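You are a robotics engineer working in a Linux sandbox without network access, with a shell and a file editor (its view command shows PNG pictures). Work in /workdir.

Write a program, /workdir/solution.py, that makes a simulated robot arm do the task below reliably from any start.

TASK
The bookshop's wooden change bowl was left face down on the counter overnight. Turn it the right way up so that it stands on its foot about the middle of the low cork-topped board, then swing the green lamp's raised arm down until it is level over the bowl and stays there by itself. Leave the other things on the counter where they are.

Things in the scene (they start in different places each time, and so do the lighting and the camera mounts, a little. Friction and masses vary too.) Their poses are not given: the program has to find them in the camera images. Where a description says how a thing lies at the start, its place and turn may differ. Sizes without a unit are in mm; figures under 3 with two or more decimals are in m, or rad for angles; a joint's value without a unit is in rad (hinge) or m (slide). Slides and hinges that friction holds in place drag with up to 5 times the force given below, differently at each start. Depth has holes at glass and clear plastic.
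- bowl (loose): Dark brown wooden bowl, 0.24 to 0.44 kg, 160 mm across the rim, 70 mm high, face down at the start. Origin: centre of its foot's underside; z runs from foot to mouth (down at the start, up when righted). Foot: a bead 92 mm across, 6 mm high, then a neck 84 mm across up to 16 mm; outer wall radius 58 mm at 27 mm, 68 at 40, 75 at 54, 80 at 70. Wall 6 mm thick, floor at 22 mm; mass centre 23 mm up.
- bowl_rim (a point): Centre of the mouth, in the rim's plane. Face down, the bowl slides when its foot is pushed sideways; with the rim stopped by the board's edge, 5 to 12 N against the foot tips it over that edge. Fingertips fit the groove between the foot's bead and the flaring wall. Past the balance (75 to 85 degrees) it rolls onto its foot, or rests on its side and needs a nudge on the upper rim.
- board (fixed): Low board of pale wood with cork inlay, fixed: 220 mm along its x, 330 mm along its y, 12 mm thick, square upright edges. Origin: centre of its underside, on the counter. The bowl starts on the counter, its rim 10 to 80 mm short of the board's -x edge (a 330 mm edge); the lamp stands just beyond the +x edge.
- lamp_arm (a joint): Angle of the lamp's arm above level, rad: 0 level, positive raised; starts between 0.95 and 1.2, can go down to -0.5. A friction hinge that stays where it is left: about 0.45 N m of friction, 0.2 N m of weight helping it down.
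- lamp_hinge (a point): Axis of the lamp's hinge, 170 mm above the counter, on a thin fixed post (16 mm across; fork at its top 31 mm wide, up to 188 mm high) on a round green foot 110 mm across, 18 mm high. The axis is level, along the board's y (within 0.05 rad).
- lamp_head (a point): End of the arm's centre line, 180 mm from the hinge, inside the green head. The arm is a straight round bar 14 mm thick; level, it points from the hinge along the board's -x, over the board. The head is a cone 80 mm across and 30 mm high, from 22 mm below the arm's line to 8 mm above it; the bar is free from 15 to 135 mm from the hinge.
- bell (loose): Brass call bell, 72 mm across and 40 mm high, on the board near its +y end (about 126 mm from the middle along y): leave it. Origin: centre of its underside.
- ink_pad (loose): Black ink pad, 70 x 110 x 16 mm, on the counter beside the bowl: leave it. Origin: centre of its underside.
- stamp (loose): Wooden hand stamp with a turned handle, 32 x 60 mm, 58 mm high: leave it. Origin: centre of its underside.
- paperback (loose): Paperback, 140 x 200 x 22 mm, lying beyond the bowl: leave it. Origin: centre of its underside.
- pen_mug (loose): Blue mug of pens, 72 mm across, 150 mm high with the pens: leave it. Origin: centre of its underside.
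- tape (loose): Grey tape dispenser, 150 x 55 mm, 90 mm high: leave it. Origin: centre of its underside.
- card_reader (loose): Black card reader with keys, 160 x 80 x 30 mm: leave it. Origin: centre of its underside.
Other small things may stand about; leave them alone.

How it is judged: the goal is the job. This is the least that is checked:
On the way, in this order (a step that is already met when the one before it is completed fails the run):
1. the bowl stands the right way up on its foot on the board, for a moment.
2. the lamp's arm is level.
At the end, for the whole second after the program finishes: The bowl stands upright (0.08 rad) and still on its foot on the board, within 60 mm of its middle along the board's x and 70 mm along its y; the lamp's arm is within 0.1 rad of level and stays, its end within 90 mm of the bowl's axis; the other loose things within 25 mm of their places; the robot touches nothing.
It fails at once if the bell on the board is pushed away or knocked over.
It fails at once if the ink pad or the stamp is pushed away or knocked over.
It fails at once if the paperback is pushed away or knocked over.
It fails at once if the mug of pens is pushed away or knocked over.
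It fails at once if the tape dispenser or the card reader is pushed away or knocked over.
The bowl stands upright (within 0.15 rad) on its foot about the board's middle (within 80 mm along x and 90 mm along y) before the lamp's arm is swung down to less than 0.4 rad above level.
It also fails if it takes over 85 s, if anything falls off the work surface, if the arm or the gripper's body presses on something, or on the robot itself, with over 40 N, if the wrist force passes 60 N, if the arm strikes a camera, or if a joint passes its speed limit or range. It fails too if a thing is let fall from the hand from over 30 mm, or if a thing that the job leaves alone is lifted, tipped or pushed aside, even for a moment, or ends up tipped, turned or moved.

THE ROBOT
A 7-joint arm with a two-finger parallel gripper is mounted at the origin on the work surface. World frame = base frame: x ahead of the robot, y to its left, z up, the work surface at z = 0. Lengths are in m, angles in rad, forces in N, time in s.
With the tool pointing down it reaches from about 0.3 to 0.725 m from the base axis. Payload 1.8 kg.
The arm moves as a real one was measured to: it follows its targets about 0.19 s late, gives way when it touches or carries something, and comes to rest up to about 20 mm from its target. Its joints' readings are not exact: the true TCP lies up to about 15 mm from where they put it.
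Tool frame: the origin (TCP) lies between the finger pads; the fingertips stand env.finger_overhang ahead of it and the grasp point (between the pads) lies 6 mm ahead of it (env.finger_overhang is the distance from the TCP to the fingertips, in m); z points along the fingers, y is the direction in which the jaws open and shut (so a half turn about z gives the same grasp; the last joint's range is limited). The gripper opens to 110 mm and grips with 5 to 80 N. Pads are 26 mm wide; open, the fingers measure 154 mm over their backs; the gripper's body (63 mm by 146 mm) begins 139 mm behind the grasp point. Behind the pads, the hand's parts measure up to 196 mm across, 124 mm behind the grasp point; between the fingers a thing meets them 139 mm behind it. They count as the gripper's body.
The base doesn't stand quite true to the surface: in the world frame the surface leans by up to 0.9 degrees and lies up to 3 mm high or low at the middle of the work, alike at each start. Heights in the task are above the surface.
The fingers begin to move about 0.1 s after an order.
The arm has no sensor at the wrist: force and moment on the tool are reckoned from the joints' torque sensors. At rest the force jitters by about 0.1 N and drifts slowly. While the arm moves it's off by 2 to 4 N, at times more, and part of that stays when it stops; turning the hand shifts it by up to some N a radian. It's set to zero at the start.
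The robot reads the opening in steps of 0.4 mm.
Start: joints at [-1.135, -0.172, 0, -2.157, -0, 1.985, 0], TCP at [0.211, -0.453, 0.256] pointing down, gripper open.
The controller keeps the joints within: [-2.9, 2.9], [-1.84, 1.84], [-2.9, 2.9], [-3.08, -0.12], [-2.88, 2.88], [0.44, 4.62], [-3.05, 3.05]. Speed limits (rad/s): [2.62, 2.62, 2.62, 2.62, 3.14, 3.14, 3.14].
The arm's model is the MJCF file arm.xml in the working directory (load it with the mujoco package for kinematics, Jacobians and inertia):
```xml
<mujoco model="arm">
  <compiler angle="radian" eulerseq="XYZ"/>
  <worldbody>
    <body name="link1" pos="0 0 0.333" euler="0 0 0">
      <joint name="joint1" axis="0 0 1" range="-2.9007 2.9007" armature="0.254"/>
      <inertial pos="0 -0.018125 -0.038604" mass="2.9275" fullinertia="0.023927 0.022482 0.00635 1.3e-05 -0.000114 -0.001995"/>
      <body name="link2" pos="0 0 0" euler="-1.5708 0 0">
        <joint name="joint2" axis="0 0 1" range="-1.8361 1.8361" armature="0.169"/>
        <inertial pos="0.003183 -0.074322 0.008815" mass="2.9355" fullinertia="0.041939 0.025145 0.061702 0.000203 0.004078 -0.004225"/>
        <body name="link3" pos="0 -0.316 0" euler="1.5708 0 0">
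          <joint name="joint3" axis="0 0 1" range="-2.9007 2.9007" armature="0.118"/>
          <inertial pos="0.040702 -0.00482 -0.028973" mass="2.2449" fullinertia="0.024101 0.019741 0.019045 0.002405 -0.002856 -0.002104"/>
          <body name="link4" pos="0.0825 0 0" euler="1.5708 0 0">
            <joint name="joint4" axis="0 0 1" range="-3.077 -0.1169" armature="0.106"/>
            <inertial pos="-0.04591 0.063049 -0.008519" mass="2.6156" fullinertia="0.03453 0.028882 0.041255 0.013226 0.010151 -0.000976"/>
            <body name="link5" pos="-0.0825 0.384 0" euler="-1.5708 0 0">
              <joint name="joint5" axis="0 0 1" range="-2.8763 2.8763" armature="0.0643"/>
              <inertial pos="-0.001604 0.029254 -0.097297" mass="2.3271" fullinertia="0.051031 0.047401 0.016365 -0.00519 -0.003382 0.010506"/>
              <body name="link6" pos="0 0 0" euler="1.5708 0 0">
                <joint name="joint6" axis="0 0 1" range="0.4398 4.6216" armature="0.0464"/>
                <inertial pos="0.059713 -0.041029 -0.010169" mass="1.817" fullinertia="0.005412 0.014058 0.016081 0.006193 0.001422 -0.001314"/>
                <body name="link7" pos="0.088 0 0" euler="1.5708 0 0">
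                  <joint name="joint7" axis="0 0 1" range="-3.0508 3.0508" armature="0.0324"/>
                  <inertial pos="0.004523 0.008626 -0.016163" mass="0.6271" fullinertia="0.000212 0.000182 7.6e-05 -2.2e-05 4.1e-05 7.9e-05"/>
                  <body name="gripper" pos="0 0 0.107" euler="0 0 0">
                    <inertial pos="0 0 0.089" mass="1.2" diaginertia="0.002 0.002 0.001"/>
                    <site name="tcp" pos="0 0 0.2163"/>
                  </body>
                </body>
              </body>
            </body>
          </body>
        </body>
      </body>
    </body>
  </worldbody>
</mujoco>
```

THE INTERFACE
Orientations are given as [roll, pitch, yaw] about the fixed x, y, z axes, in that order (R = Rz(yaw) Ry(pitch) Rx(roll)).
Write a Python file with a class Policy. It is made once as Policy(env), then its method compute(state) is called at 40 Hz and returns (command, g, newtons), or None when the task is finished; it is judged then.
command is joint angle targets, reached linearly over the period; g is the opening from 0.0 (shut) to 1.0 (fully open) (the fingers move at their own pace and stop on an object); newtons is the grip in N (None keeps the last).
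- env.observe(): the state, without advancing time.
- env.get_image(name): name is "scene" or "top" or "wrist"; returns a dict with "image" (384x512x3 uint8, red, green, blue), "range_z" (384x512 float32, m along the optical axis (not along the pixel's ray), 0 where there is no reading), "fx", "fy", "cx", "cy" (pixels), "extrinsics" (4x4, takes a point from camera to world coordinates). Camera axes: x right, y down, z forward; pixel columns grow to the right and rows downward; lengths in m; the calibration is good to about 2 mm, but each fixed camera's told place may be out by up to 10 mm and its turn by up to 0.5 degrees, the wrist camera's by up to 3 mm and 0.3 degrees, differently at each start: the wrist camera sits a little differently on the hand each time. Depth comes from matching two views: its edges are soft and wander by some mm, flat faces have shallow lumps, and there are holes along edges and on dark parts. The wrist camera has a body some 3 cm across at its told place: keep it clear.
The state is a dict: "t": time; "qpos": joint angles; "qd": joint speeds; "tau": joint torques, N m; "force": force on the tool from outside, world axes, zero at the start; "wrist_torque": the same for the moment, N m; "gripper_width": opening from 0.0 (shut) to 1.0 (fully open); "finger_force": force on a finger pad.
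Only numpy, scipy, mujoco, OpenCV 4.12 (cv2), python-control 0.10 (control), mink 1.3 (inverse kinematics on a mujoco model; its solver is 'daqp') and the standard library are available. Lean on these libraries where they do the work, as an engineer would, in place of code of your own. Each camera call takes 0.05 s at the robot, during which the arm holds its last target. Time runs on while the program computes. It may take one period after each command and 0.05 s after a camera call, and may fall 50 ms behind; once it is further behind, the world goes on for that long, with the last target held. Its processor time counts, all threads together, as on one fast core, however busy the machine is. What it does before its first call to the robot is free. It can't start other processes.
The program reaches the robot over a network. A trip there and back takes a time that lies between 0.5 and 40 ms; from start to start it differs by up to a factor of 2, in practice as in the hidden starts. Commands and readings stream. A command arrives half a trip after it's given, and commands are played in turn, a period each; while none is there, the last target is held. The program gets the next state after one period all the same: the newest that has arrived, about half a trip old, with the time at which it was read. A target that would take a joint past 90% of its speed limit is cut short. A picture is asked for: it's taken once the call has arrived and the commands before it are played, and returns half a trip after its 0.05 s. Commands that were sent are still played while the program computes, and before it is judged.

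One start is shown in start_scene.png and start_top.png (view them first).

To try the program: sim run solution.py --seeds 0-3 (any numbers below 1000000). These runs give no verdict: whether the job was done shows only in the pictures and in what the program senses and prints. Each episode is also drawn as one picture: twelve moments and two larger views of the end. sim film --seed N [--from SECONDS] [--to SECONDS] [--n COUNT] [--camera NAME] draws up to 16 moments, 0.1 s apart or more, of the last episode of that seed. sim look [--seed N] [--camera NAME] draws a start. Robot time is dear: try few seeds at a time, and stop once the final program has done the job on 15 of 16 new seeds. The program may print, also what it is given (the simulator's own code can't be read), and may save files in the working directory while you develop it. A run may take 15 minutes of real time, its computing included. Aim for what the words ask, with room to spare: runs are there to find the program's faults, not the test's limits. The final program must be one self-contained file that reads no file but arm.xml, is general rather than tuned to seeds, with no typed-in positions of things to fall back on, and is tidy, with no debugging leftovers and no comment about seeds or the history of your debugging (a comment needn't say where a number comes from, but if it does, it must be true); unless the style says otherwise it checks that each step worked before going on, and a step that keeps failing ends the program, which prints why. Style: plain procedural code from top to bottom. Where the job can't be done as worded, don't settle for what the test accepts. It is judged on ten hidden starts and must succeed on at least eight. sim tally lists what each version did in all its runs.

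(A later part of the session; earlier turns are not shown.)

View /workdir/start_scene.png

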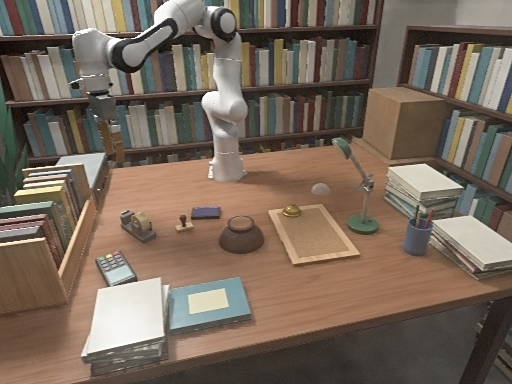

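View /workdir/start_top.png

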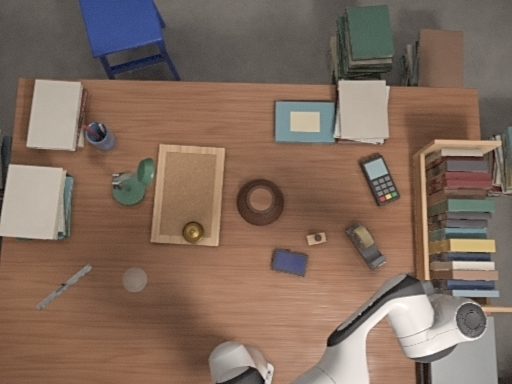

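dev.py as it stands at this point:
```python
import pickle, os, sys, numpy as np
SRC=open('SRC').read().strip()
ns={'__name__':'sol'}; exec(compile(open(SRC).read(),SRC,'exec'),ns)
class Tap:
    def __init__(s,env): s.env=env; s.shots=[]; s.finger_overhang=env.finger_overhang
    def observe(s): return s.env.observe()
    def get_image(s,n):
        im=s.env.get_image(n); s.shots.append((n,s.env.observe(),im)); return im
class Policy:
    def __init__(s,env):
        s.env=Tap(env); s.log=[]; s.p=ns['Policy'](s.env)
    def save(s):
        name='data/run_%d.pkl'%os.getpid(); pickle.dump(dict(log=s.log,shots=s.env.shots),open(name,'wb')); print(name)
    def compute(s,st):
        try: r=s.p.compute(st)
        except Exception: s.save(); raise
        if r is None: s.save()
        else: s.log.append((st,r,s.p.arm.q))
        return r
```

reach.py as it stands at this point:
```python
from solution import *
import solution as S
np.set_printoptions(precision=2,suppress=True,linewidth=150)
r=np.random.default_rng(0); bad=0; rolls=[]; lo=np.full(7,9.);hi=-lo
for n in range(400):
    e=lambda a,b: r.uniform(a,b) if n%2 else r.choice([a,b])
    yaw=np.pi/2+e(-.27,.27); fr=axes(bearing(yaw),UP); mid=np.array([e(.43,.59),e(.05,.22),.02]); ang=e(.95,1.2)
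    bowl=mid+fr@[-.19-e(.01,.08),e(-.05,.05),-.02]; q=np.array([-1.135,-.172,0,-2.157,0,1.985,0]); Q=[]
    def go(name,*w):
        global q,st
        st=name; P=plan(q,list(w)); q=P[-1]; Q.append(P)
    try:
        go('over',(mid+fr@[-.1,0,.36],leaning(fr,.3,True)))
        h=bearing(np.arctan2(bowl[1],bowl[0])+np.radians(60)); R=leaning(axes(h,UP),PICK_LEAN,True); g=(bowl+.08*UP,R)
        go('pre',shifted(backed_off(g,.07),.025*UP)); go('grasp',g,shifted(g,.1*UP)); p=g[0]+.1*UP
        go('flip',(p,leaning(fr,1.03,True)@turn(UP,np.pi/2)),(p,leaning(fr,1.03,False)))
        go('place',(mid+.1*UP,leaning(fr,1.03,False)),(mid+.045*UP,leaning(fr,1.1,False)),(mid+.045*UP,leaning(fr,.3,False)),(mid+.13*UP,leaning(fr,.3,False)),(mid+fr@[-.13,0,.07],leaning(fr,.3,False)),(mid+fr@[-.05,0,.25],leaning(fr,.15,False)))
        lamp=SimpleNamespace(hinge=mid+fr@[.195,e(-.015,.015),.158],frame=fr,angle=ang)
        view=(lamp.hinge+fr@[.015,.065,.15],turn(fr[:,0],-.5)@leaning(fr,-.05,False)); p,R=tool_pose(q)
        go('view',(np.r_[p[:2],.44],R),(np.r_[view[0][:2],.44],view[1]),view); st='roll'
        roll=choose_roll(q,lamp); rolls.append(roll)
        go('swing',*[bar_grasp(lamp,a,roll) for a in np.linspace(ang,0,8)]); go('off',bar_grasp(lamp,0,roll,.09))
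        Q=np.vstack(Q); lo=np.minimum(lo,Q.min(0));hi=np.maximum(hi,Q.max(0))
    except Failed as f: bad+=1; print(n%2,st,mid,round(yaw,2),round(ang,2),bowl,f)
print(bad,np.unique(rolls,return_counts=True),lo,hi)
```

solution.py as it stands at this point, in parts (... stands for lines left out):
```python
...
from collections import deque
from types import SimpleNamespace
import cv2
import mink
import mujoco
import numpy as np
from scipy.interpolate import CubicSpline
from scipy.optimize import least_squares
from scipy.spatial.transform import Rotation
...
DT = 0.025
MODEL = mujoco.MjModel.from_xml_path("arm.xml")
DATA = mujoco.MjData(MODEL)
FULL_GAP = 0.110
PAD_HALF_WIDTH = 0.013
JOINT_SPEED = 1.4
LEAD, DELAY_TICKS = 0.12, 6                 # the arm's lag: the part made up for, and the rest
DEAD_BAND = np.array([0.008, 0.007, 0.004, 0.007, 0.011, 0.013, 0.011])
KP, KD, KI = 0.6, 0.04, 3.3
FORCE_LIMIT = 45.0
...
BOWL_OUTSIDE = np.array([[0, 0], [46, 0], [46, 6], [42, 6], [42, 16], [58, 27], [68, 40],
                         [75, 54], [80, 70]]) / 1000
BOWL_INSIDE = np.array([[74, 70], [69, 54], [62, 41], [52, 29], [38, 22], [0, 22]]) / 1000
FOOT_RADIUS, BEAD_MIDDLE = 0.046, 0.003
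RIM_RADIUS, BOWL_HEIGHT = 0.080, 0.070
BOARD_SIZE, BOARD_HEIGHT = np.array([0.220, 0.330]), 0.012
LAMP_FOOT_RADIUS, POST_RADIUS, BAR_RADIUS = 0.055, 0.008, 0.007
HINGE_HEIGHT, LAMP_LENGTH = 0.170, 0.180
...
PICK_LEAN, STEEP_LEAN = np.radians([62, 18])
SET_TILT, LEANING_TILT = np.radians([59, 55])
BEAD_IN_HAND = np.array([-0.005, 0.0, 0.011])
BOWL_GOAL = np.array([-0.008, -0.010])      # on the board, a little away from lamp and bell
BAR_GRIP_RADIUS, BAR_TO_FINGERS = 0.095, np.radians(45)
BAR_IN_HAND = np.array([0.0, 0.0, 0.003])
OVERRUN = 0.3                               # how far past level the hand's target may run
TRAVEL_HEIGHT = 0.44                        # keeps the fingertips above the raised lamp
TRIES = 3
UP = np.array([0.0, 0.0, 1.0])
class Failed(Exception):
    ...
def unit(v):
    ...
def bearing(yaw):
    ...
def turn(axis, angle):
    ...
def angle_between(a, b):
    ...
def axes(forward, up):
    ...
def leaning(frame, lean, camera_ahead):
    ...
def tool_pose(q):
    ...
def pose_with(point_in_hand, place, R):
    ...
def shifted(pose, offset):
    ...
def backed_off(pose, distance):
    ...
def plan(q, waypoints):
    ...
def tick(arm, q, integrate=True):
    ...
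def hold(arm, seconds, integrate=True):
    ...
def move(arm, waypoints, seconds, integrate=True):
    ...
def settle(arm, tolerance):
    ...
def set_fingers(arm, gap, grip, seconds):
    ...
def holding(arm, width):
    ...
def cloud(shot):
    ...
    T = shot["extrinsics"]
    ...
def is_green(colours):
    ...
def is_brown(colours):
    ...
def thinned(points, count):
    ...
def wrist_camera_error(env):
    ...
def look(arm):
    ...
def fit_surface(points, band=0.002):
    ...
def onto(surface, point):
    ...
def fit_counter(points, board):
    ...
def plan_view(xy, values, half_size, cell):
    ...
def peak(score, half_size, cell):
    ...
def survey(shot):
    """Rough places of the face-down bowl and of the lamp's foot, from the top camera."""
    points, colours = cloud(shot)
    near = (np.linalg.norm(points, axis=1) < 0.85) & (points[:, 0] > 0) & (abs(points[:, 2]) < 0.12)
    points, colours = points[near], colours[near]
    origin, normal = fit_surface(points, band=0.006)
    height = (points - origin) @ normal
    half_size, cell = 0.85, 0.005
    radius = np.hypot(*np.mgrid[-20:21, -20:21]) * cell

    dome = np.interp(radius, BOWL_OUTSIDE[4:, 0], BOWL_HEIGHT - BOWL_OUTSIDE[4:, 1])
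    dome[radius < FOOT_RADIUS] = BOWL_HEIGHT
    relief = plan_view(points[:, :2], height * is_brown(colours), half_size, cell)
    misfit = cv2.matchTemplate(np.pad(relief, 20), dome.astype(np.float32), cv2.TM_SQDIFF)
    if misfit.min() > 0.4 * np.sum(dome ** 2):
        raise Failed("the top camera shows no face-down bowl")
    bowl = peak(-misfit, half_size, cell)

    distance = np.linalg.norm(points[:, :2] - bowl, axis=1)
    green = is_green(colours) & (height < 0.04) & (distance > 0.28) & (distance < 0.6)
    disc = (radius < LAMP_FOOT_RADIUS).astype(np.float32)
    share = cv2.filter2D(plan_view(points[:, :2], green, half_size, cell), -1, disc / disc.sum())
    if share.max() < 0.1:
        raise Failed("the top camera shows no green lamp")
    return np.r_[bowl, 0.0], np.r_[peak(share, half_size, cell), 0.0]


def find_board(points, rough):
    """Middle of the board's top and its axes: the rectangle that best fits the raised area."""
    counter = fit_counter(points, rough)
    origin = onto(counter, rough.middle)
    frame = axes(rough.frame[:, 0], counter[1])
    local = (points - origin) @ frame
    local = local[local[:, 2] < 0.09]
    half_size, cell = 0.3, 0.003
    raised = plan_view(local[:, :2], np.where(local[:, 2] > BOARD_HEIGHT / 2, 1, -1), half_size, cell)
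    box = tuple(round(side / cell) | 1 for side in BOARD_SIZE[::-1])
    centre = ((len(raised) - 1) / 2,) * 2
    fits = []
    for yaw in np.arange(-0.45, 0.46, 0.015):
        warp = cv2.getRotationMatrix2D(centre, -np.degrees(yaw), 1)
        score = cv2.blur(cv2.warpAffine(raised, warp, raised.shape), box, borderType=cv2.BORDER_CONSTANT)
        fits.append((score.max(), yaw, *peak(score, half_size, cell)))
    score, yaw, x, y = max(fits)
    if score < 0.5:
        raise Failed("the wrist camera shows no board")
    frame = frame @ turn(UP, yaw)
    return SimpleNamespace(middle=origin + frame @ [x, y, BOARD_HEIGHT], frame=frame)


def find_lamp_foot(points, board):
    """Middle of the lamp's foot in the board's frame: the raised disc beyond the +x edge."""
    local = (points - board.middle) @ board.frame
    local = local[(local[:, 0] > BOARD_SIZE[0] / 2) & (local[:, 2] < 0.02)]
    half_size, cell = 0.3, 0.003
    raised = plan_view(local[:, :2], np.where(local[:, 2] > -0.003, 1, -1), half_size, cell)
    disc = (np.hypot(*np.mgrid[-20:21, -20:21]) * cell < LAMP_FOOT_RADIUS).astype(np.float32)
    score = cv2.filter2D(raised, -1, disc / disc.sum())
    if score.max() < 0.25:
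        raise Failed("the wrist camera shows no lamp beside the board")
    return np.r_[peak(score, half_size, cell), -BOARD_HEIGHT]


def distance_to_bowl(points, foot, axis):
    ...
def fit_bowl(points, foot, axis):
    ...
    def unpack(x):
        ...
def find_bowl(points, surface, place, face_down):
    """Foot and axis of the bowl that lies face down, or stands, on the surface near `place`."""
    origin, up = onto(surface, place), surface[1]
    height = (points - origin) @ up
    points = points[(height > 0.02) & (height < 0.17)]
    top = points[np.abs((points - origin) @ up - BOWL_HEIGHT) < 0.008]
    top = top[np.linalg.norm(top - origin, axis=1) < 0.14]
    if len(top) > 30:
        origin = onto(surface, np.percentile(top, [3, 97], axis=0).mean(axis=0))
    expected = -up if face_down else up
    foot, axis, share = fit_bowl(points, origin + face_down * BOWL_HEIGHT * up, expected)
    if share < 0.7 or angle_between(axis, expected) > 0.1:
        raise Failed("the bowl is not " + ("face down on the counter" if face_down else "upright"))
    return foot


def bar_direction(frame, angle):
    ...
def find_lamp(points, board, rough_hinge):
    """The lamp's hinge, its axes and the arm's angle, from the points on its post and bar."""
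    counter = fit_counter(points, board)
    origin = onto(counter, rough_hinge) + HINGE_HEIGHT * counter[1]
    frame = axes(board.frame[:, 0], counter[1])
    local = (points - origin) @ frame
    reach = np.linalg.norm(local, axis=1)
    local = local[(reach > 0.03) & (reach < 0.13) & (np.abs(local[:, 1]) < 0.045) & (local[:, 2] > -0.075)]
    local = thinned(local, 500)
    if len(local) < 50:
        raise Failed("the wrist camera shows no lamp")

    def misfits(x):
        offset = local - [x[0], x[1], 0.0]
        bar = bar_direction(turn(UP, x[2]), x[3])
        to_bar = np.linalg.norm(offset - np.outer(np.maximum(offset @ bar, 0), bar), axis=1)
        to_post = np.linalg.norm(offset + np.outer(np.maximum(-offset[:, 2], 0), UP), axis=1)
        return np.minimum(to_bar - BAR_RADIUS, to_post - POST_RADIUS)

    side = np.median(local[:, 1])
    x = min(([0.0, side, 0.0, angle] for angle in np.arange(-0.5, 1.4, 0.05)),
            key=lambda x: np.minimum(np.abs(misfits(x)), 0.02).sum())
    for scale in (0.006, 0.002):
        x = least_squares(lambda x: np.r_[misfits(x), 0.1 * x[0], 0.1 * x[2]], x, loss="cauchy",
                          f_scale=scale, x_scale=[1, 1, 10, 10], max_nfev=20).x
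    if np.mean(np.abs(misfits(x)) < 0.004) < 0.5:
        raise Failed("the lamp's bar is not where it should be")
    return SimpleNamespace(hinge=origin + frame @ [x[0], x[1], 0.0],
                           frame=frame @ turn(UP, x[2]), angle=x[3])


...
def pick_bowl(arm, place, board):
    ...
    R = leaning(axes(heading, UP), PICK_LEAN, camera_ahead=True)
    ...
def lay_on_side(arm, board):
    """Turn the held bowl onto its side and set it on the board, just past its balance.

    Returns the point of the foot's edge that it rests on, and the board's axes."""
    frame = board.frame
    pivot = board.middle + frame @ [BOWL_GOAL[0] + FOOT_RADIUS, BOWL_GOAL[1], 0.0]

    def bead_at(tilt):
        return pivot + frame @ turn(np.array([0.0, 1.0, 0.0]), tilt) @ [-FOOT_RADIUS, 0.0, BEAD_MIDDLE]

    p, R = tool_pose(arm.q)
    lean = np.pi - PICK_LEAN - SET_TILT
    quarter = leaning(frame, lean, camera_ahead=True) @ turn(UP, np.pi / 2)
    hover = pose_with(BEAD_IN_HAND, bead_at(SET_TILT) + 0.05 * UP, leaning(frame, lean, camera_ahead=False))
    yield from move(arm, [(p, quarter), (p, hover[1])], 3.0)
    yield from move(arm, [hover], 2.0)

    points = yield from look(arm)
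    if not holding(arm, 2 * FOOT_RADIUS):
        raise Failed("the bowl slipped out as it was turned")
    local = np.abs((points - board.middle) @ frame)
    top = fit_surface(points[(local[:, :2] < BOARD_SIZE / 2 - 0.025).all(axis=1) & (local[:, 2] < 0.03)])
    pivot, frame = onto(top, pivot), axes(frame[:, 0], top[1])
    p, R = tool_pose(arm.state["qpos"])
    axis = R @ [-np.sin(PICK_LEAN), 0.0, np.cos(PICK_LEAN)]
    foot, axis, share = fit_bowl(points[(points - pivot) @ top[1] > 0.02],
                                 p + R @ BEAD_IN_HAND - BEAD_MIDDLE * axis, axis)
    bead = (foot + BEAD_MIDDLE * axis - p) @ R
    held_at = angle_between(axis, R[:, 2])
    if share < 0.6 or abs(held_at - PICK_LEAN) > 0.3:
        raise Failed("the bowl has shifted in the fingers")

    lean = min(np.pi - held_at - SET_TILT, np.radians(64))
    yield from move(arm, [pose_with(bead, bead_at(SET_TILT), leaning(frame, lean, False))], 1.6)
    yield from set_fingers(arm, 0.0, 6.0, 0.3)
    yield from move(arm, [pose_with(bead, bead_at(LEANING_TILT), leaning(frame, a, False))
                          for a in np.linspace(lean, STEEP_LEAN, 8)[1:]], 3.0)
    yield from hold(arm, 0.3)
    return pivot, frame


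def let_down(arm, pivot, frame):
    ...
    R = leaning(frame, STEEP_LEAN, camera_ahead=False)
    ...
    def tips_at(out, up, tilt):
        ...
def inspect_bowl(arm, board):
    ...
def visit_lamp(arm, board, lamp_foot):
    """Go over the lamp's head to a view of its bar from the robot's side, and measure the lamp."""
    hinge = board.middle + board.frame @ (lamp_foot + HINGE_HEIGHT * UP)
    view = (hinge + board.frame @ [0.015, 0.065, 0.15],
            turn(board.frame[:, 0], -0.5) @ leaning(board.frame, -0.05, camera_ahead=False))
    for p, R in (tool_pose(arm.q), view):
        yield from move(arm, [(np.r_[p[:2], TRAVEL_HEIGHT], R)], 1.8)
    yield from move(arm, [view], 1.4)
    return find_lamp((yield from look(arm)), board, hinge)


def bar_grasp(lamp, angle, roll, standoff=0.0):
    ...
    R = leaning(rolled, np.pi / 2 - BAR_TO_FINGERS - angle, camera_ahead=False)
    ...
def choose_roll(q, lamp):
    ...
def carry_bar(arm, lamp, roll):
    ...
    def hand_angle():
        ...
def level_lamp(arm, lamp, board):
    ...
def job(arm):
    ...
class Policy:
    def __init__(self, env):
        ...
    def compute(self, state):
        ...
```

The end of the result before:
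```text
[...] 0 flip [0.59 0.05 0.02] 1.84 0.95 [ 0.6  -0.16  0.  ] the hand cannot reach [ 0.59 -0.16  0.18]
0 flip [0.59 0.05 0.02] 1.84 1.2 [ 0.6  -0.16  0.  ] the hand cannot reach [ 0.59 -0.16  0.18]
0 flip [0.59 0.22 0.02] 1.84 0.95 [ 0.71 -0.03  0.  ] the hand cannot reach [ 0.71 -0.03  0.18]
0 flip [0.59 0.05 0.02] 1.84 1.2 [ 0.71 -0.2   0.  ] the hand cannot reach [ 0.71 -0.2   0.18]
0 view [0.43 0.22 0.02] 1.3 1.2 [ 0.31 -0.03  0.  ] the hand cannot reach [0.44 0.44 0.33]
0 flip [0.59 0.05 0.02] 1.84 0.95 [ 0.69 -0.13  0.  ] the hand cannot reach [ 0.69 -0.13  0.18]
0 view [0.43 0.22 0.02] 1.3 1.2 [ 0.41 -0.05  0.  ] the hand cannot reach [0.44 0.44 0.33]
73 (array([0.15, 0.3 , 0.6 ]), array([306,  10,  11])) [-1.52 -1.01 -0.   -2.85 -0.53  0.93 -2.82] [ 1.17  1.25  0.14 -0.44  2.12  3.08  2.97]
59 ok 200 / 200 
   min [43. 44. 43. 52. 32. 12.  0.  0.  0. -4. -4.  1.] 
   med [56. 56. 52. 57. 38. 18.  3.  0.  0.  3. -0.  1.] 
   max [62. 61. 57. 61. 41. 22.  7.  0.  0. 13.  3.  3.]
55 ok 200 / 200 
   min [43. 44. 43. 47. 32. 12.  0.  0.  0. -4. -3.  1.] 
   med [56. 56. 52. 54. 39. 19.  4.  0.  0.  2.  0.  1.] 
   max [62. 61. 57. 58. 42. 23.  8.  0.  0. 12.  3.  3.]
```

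```bash
cd /workdir; python - <<'E'
s=open('solution.py').read()
s=s.replace('''    quarter = leaning(frame, lean, camera_ahead=True) @ turn(UP, np.pi / 2)
''','').replace("[(p, quarter), (p, hover[1])], 3.0)","[(p, R @ turn(UP, np.pi / 2)), (p, R @ turn(UP, np.pi))], 3.0)").replace("[hover], 2.0)","[hover], 2.3)")
s=s.replace('''    view = (hinge + board.frame @ [0.015, 0.065, 0.15],
            turn(board.frame[:, 0], -0.5) @ leaning(board.frame, -0.05, camera_ahead=False))
''','''    slanted = board.frame @ Rotation.from_euler("zx", [0.35, -0.5]).as_matrix()
    view = (hinge + board.frame @ [0.015, 0.07, 0.15], leaning(slanted, 0.0, camera_ahead=False))
''')
open('solution.py','w').write(s)
s=open('reach.py').read()
s=s.replace("(p,leaning(fr,1.03,True)@turn(UP,np.pi/2)),(p,leaning(fr,1.03,False))","(p,R@turn(UP,np.pi/2)),(p,R@turn(UP,np.pi))")
s=s.replace("[.015,.065,.15],turn(fr[:,0],-.5)@leaning(fr,-.05,False)","[.015,.07,.15],leaning(fr@Rotation.from_euler('zx',[.35,-.5]).as_matrix(),0,False)")
open('reach.py','w').write(s)
E
python reach.py | cut -c1-150| sort | uniq | tail -40
```

```text
0 (array([0.15, 0.3 , 0.45, 0.6 ]), array([383,   7,   1,   9])) [-1.52 -1.07 -0.   -2.96 -0.53  1.34 -2.85] [ 1.16  0.9   0.   -1.05  2.12  3.08  2.7
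```

```bash
cd /workdir; rm data/run_*; sim run dev.py --seeds 4-4; cp data/run_* data/s4.pkl; sim run dev.py --seeds 7-9; python show.py data/s4.pkl
```

View /workdir/pics/m.png

View /workdir/pics/m2.png

```text
seed 4: ran (46.51 s, 0.32 s of it while the program computed)
  peaks (forces smoothed over 0.04 s; joint_speed as a share of its limit): {'wrist_N': 12.8, 'joint_speed': 0.46}
  printed:
    The bowl stands upright at (10, -9) mm from the board's middle.
    The lamp's arm is -0.002 rad from level, its end 12 mm from the bowl's axis.
    data/run_15325.pkl
seed 4 drawn, picture: /workdir/pics/film_17_4.png
1 run
seed 7: ran (46.33 s, 0.28 s of it while the program computed)
  peaks (forces smoothed over 0.04 s; joint_speed as a share of its limit): {'wrist_N': 8.68, 'joint_speed': 0.45}
  printed:
    The bowl stands upright at (-2, -11) mm from the board's middle.
    The lamp's arm is 0.004 rad from level, its end 24 mm from the bowl's axis.
    data/run_16097.pkl
seed 8: ran (45.48 s, 0.33 s of it while the program computed)
  peaks (forces smoothed over 0.04 s; joint_speed as a share of its limit): {'wrist_N': 7.39, 'joint_speed': 0.45}
  printed:
    The bowl stands upright at (-7, -12) mm from the board's middle.
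    The lamp's arm is 0.019 rad from level, its end 23 mm from the bowl's axis.
    data/run_16096.pkl
seed 9: ran (45.21 s, 0.27 s of it while the program computed)
  peaks (forces smoothed over 0.04 s; joint_speed as a share of its limit): {'wrist_N': 8.36, 'joint_speed': 0.45}
  printed:
    The bowl stands upright at (9, -7) mm from the board's middle.
    The lamp's arm is 0.038 rad from level, its end 17 mm from the bowl's axis.
    data/run_16100.pkl
seed 7 drawn, picture: /workdir/pics/film_20_7.png
seed 8 drawn, picture: /workdir/pics/film_20_8.png
seed 9 drawn, picture: /workdir/pics/film_20_9.png
3 run
```

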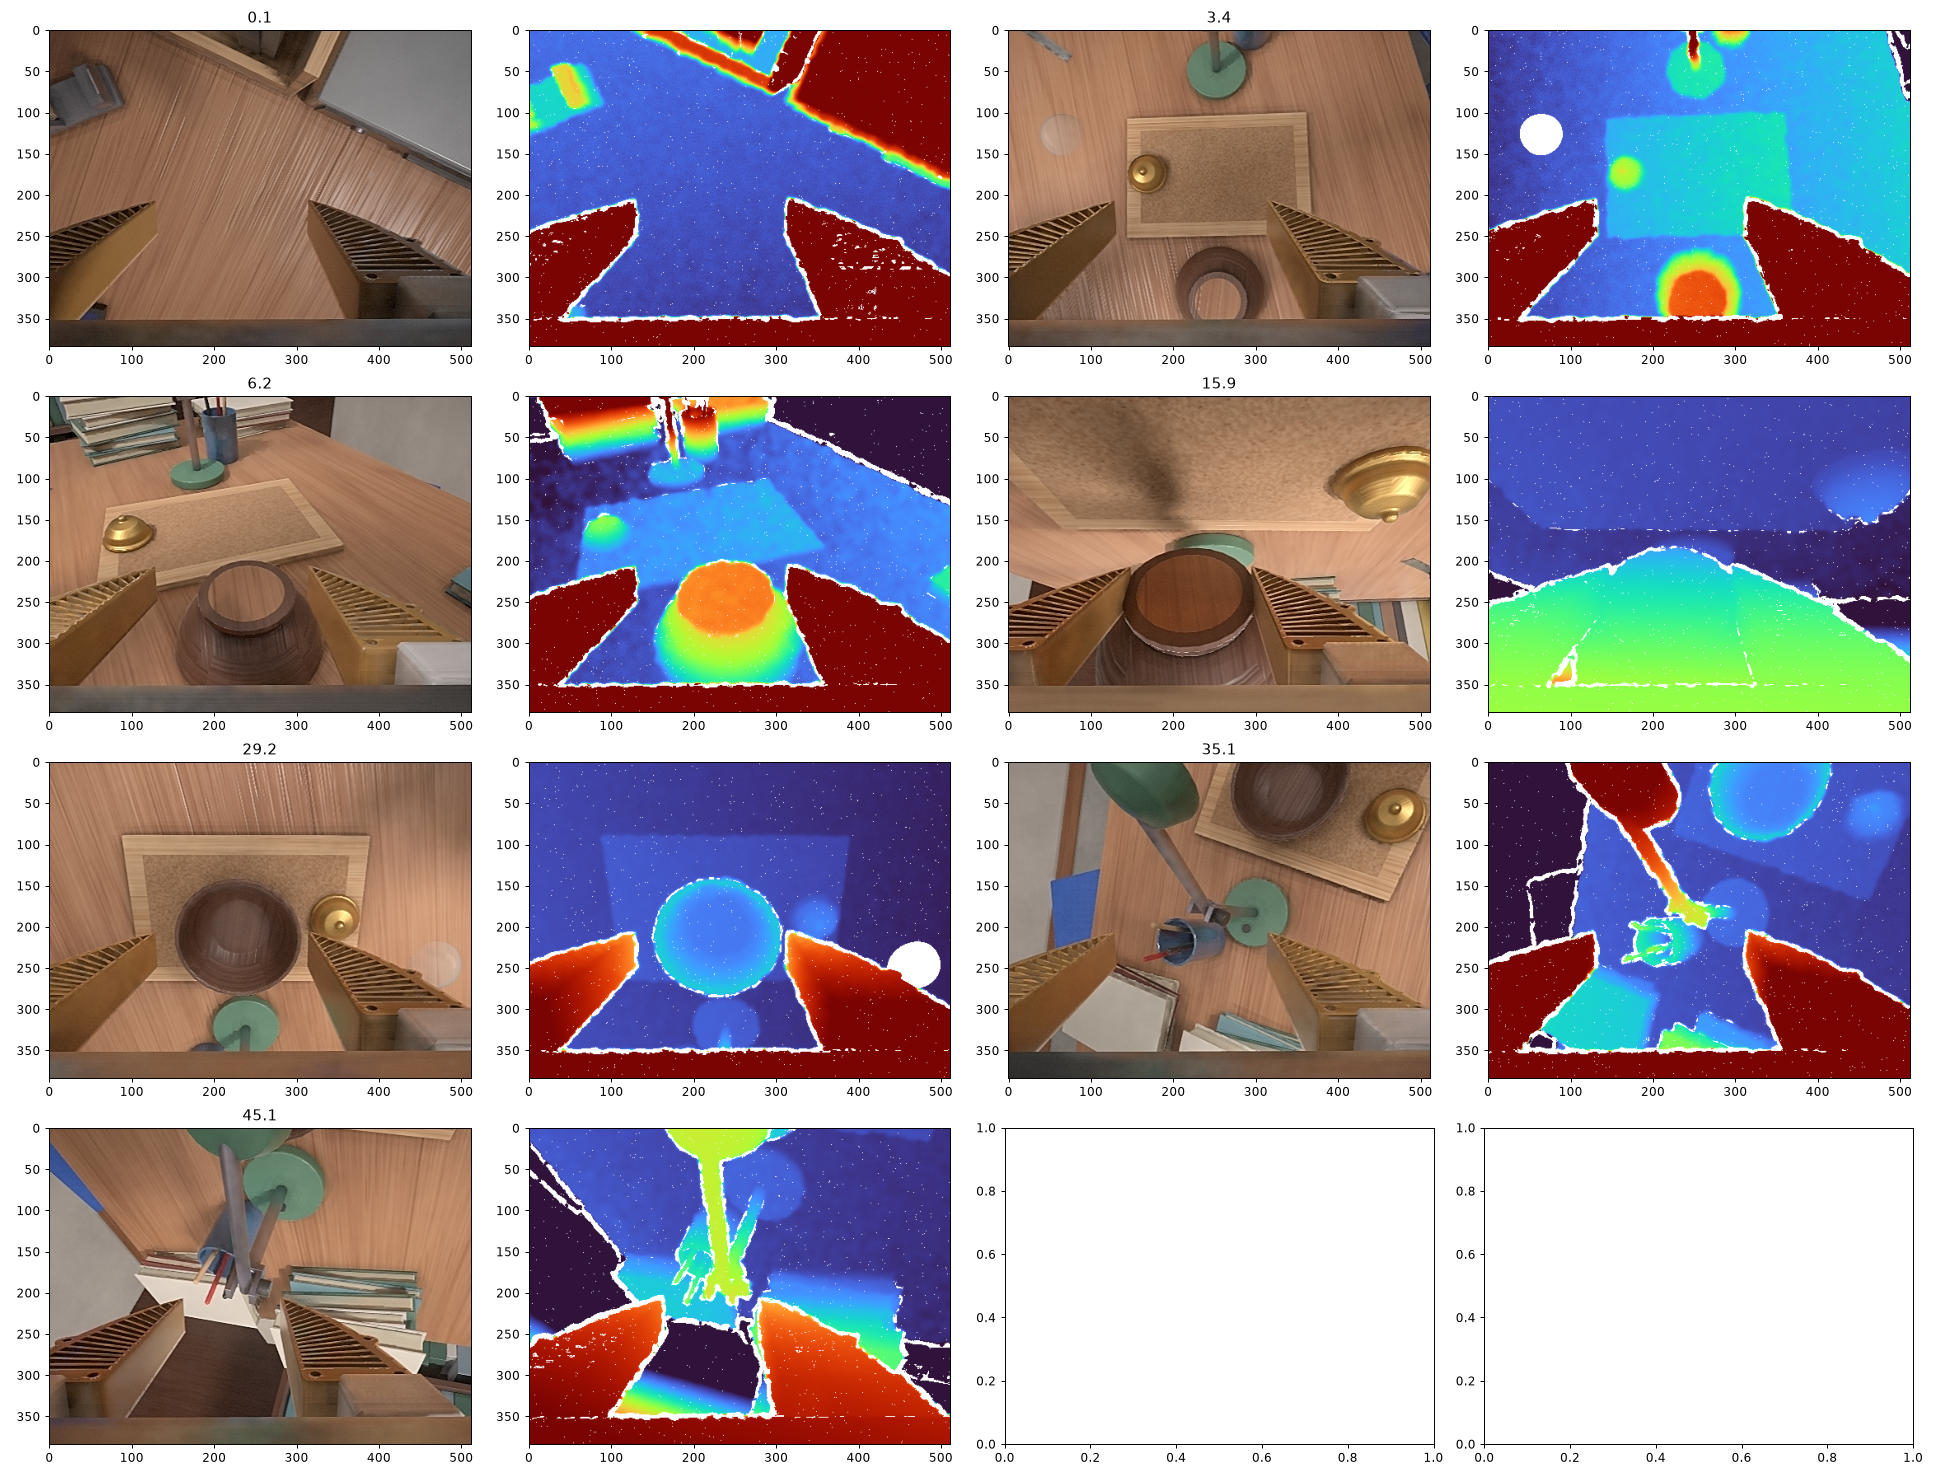

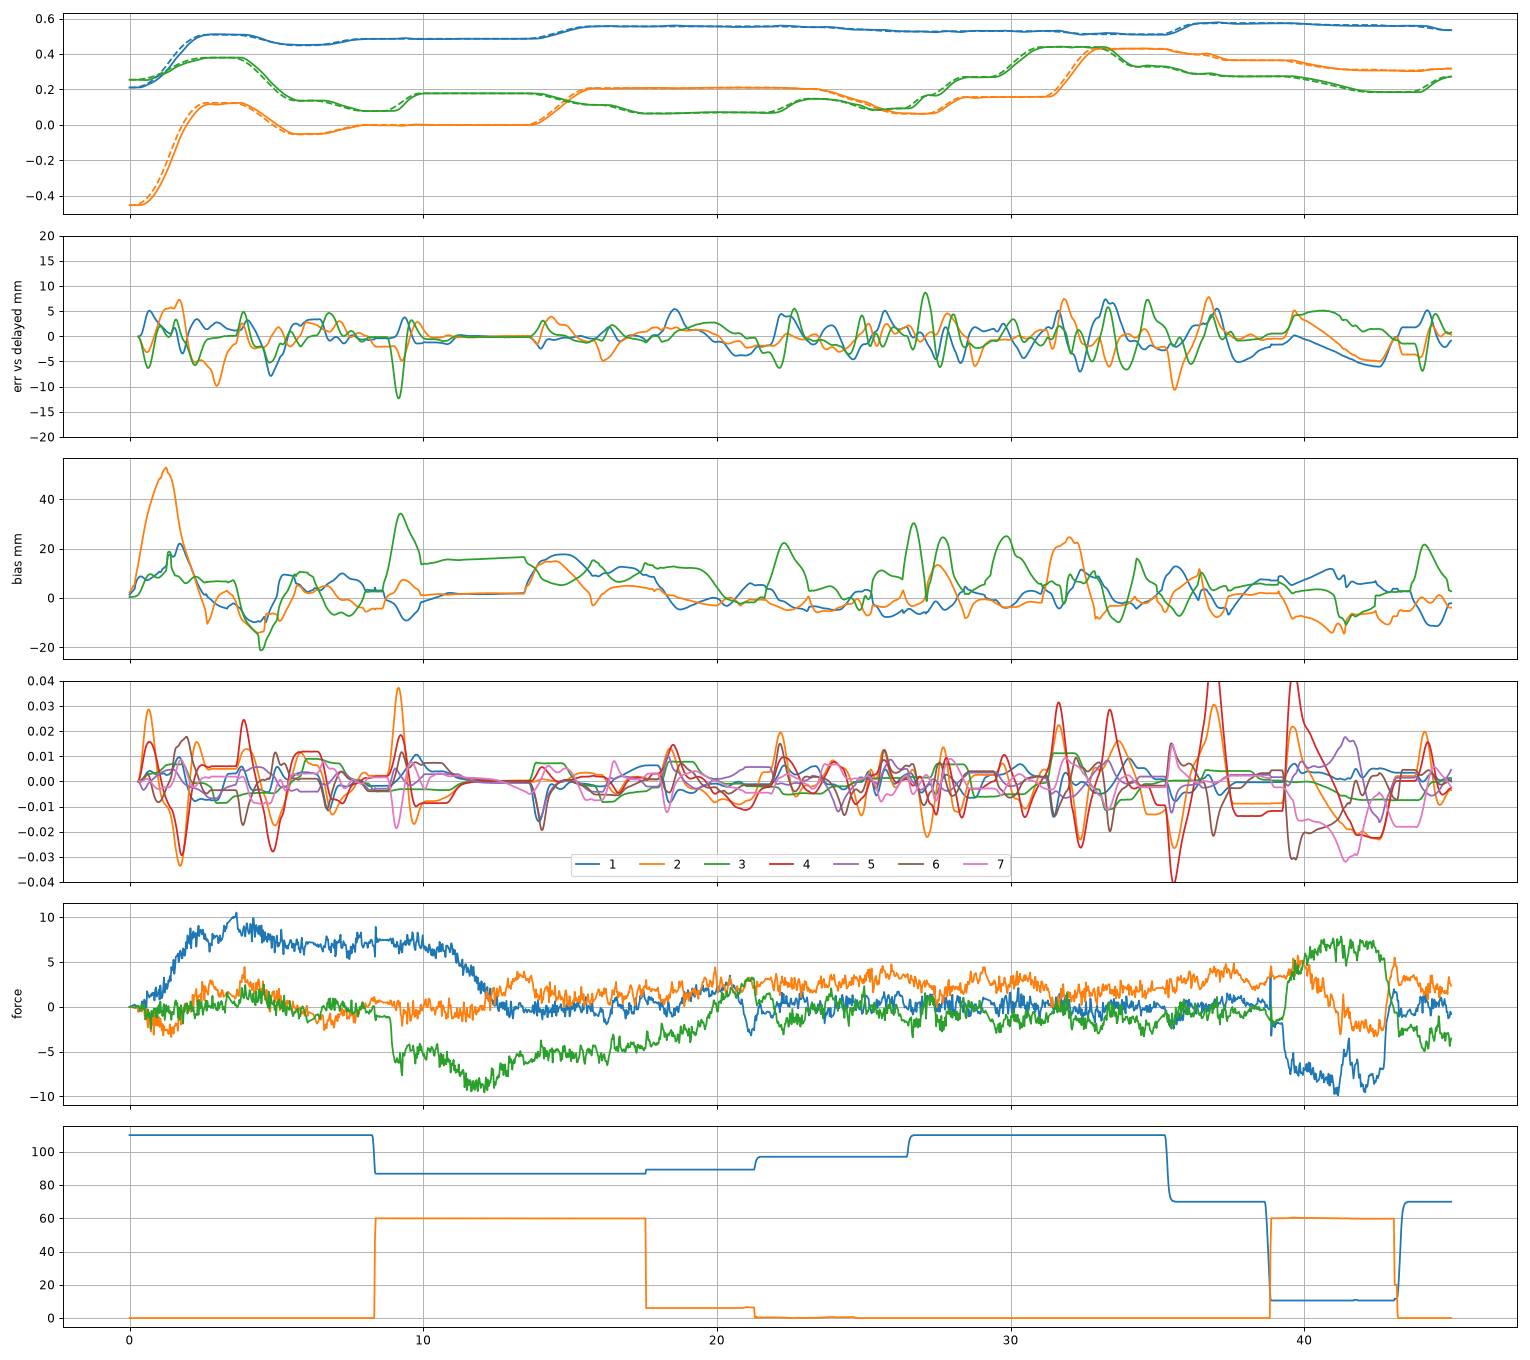

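```bash
cd /workdir; python - <<'E'
s=open('solution.py').read()
s=s.replace('''    local = local[(reach > 0.03) & (reach < 0.13) & (np.abs(local[:, 1]) < 0.045) & (local[:, 2] > -0.075)]
    local = thinned(local, 500)
''','''    x, y, z = local.T
    local = thinned(local[(reach > 0.03) & (reach < 0.13) & (x < 0.03) & (abs(y) < 0.045) & (z > -0.075)], 500)
''')
open('solution.py','w').write(s)
E
cat > replay.py <<'E'
import pickle,glob,numpy as np,re
src=open('solution.py').read()
src=src.replace("    if score < 0.5:","    print('  board',round(score,2),round(yaw,2))\n    if score < 0.5:").replace("    if score.max() < 0.25:","    print('  foot',score.max().round(2))\n    if score.max() < 0.25:")
src=src.replace("    if share.max() < 0.1:","    print('  top',(misfit.min()/np.sum(dome**2)).round(2),share.max().round(2))\n    if share.max() < 0.1:")
src=src.replace("    if share < 0.7","    print('  bowl',share.round(2),angle_between(axis,expected).round(3))\n    if share < 0.7")
src=src.replace("    if np.mean(np.abs(misfits(x))","    print('  lamp',x.round(3),np.mean(np.abs(misfits(x))<.004).round(2))\n    if np.mean(np.abs(misfits(x))")
exec(src)
for f in sorted(glob.glob('data/run_*')):
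    S=pickle.load(open(f,'rb'))['shots']; print(f)
    mk=lambda i:SimpleNamespace(get_image=lambda n:S[i][2],observe=lambda:S[i][1])
    ce=wrist_camera_error(mk(0))
    def pts(i):
        q=S[i][1]['qpos']; st=dict(S[i][1],force=np.zeros(3)); g=look(SimpleNamespace(env=mk(i),state=st,q=q,bias=np.zeros(7),gap=.11,grip=1,recent=deque([(q,0*q)],1),camera_error=ce))
        try:
            while 1: next(g)
        except StopIteration as e: return e.value
    bowl,lf=survey(S[1][2]); fr=axes(lf-bowl,UP); b=find_board(pts(2),SimpleNamespace(middle=lf-.185*fr[:,0],frame=fr)); lf=find_lamp_foot(pts(2),b)
    P=pts(3); find_bowl(P,fit_counter(P,b),bowl,True); b=find_board(pts(5),b); find_bowl(pts(5),(b.middle,b.frame[:,2]),b.middle,False)
    l=find_lamp(pts(6),b,b.middle+b.frame@(lf+.17*UP)); l=find_lamp(pts(7),b,l.hinge)
    P=pts(7); o,n=fit_counter(P,b); L=(P-l.hinge)@l.frame; h=(P-o)@n
    print('  bar top',[np.percentile(h[(abs(L[:,0]+r)<.01)&(abs(L[:,1])<.02)&(h>.14)],90).round(4) for r in (.04,.07,.1,.12,.165) if ((abs(L[:,0]+r)<.01)&(abs(L[:,1])<.02)&(h>.14)).any()])
E
python replay.py
```

```text
data/run_15325.pkl
  top 0.03 0.45
  board 0.92 0.03
  foot 0.86
  bowl 0.96 0.012
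  board 0.87 0.0
  bowl 0.98 0.03
  lamp [ 0.005 -0.006 -0.061  1.115] 0.89
  lamp [-0.004  0.003 -0.045 -0.002] 0.88
  bar top [np.float64(0.1763), np.float64(0.1769), np.float64(0.1772), np.float64(0.1777), np.float64(0.1788)]
data/run_16096.pkl
  top 0.04 0.45
  board 0.94 0.0
  foot 0.88
  bowl 0.97 0.007
  board 0.88 0.0
  bowl 0.96 0.004
  lamp [ 0.006 -0.006 -0.031  1.143] 0.89
  lamp [-0.006  0.005 -0.002  0.02 ] 0.86
  bar top [np.float64(0.1782), np.float64(0.1787), np.float64(0.1792), np.float64(0.1799), np.float64(0.1814)]
data/run_16097.pkl
  top 0.02 0.46
  board 0.93 -0.07
  foot 0.89
  bowl 0.96 0.009
  board 0.89 0.0
  bowl 0.99 0.017
  lamp [ 0.003 -0.004  0.023  1.013] 0.91
  lamp [-0.005  0.003  0.025  0.003] 0.86
  bar top [np.float64(0.1783), np.float64(0.1777), np.float64(0.178), np.float64(0.1774), np.float64(0.1768)]
data/run_16100.pkl
  top 0.03 0.58
  board 0.92 -0.03
  foot 0.88
  bowl 0.96 0.023
  board 0.88 0.0
  bowl 0.95 0.017
  lamp [ 0.007 -0.002  0.058  1.042] 0.89
  lamp [-0.01   0.002  0.022  0.04 ] 0.84
  bar top [np.float64(0.1781), np.float64(0.1797), np.float64(0.1819), np.float64(0.1826), np.float64(0.1862)]
```

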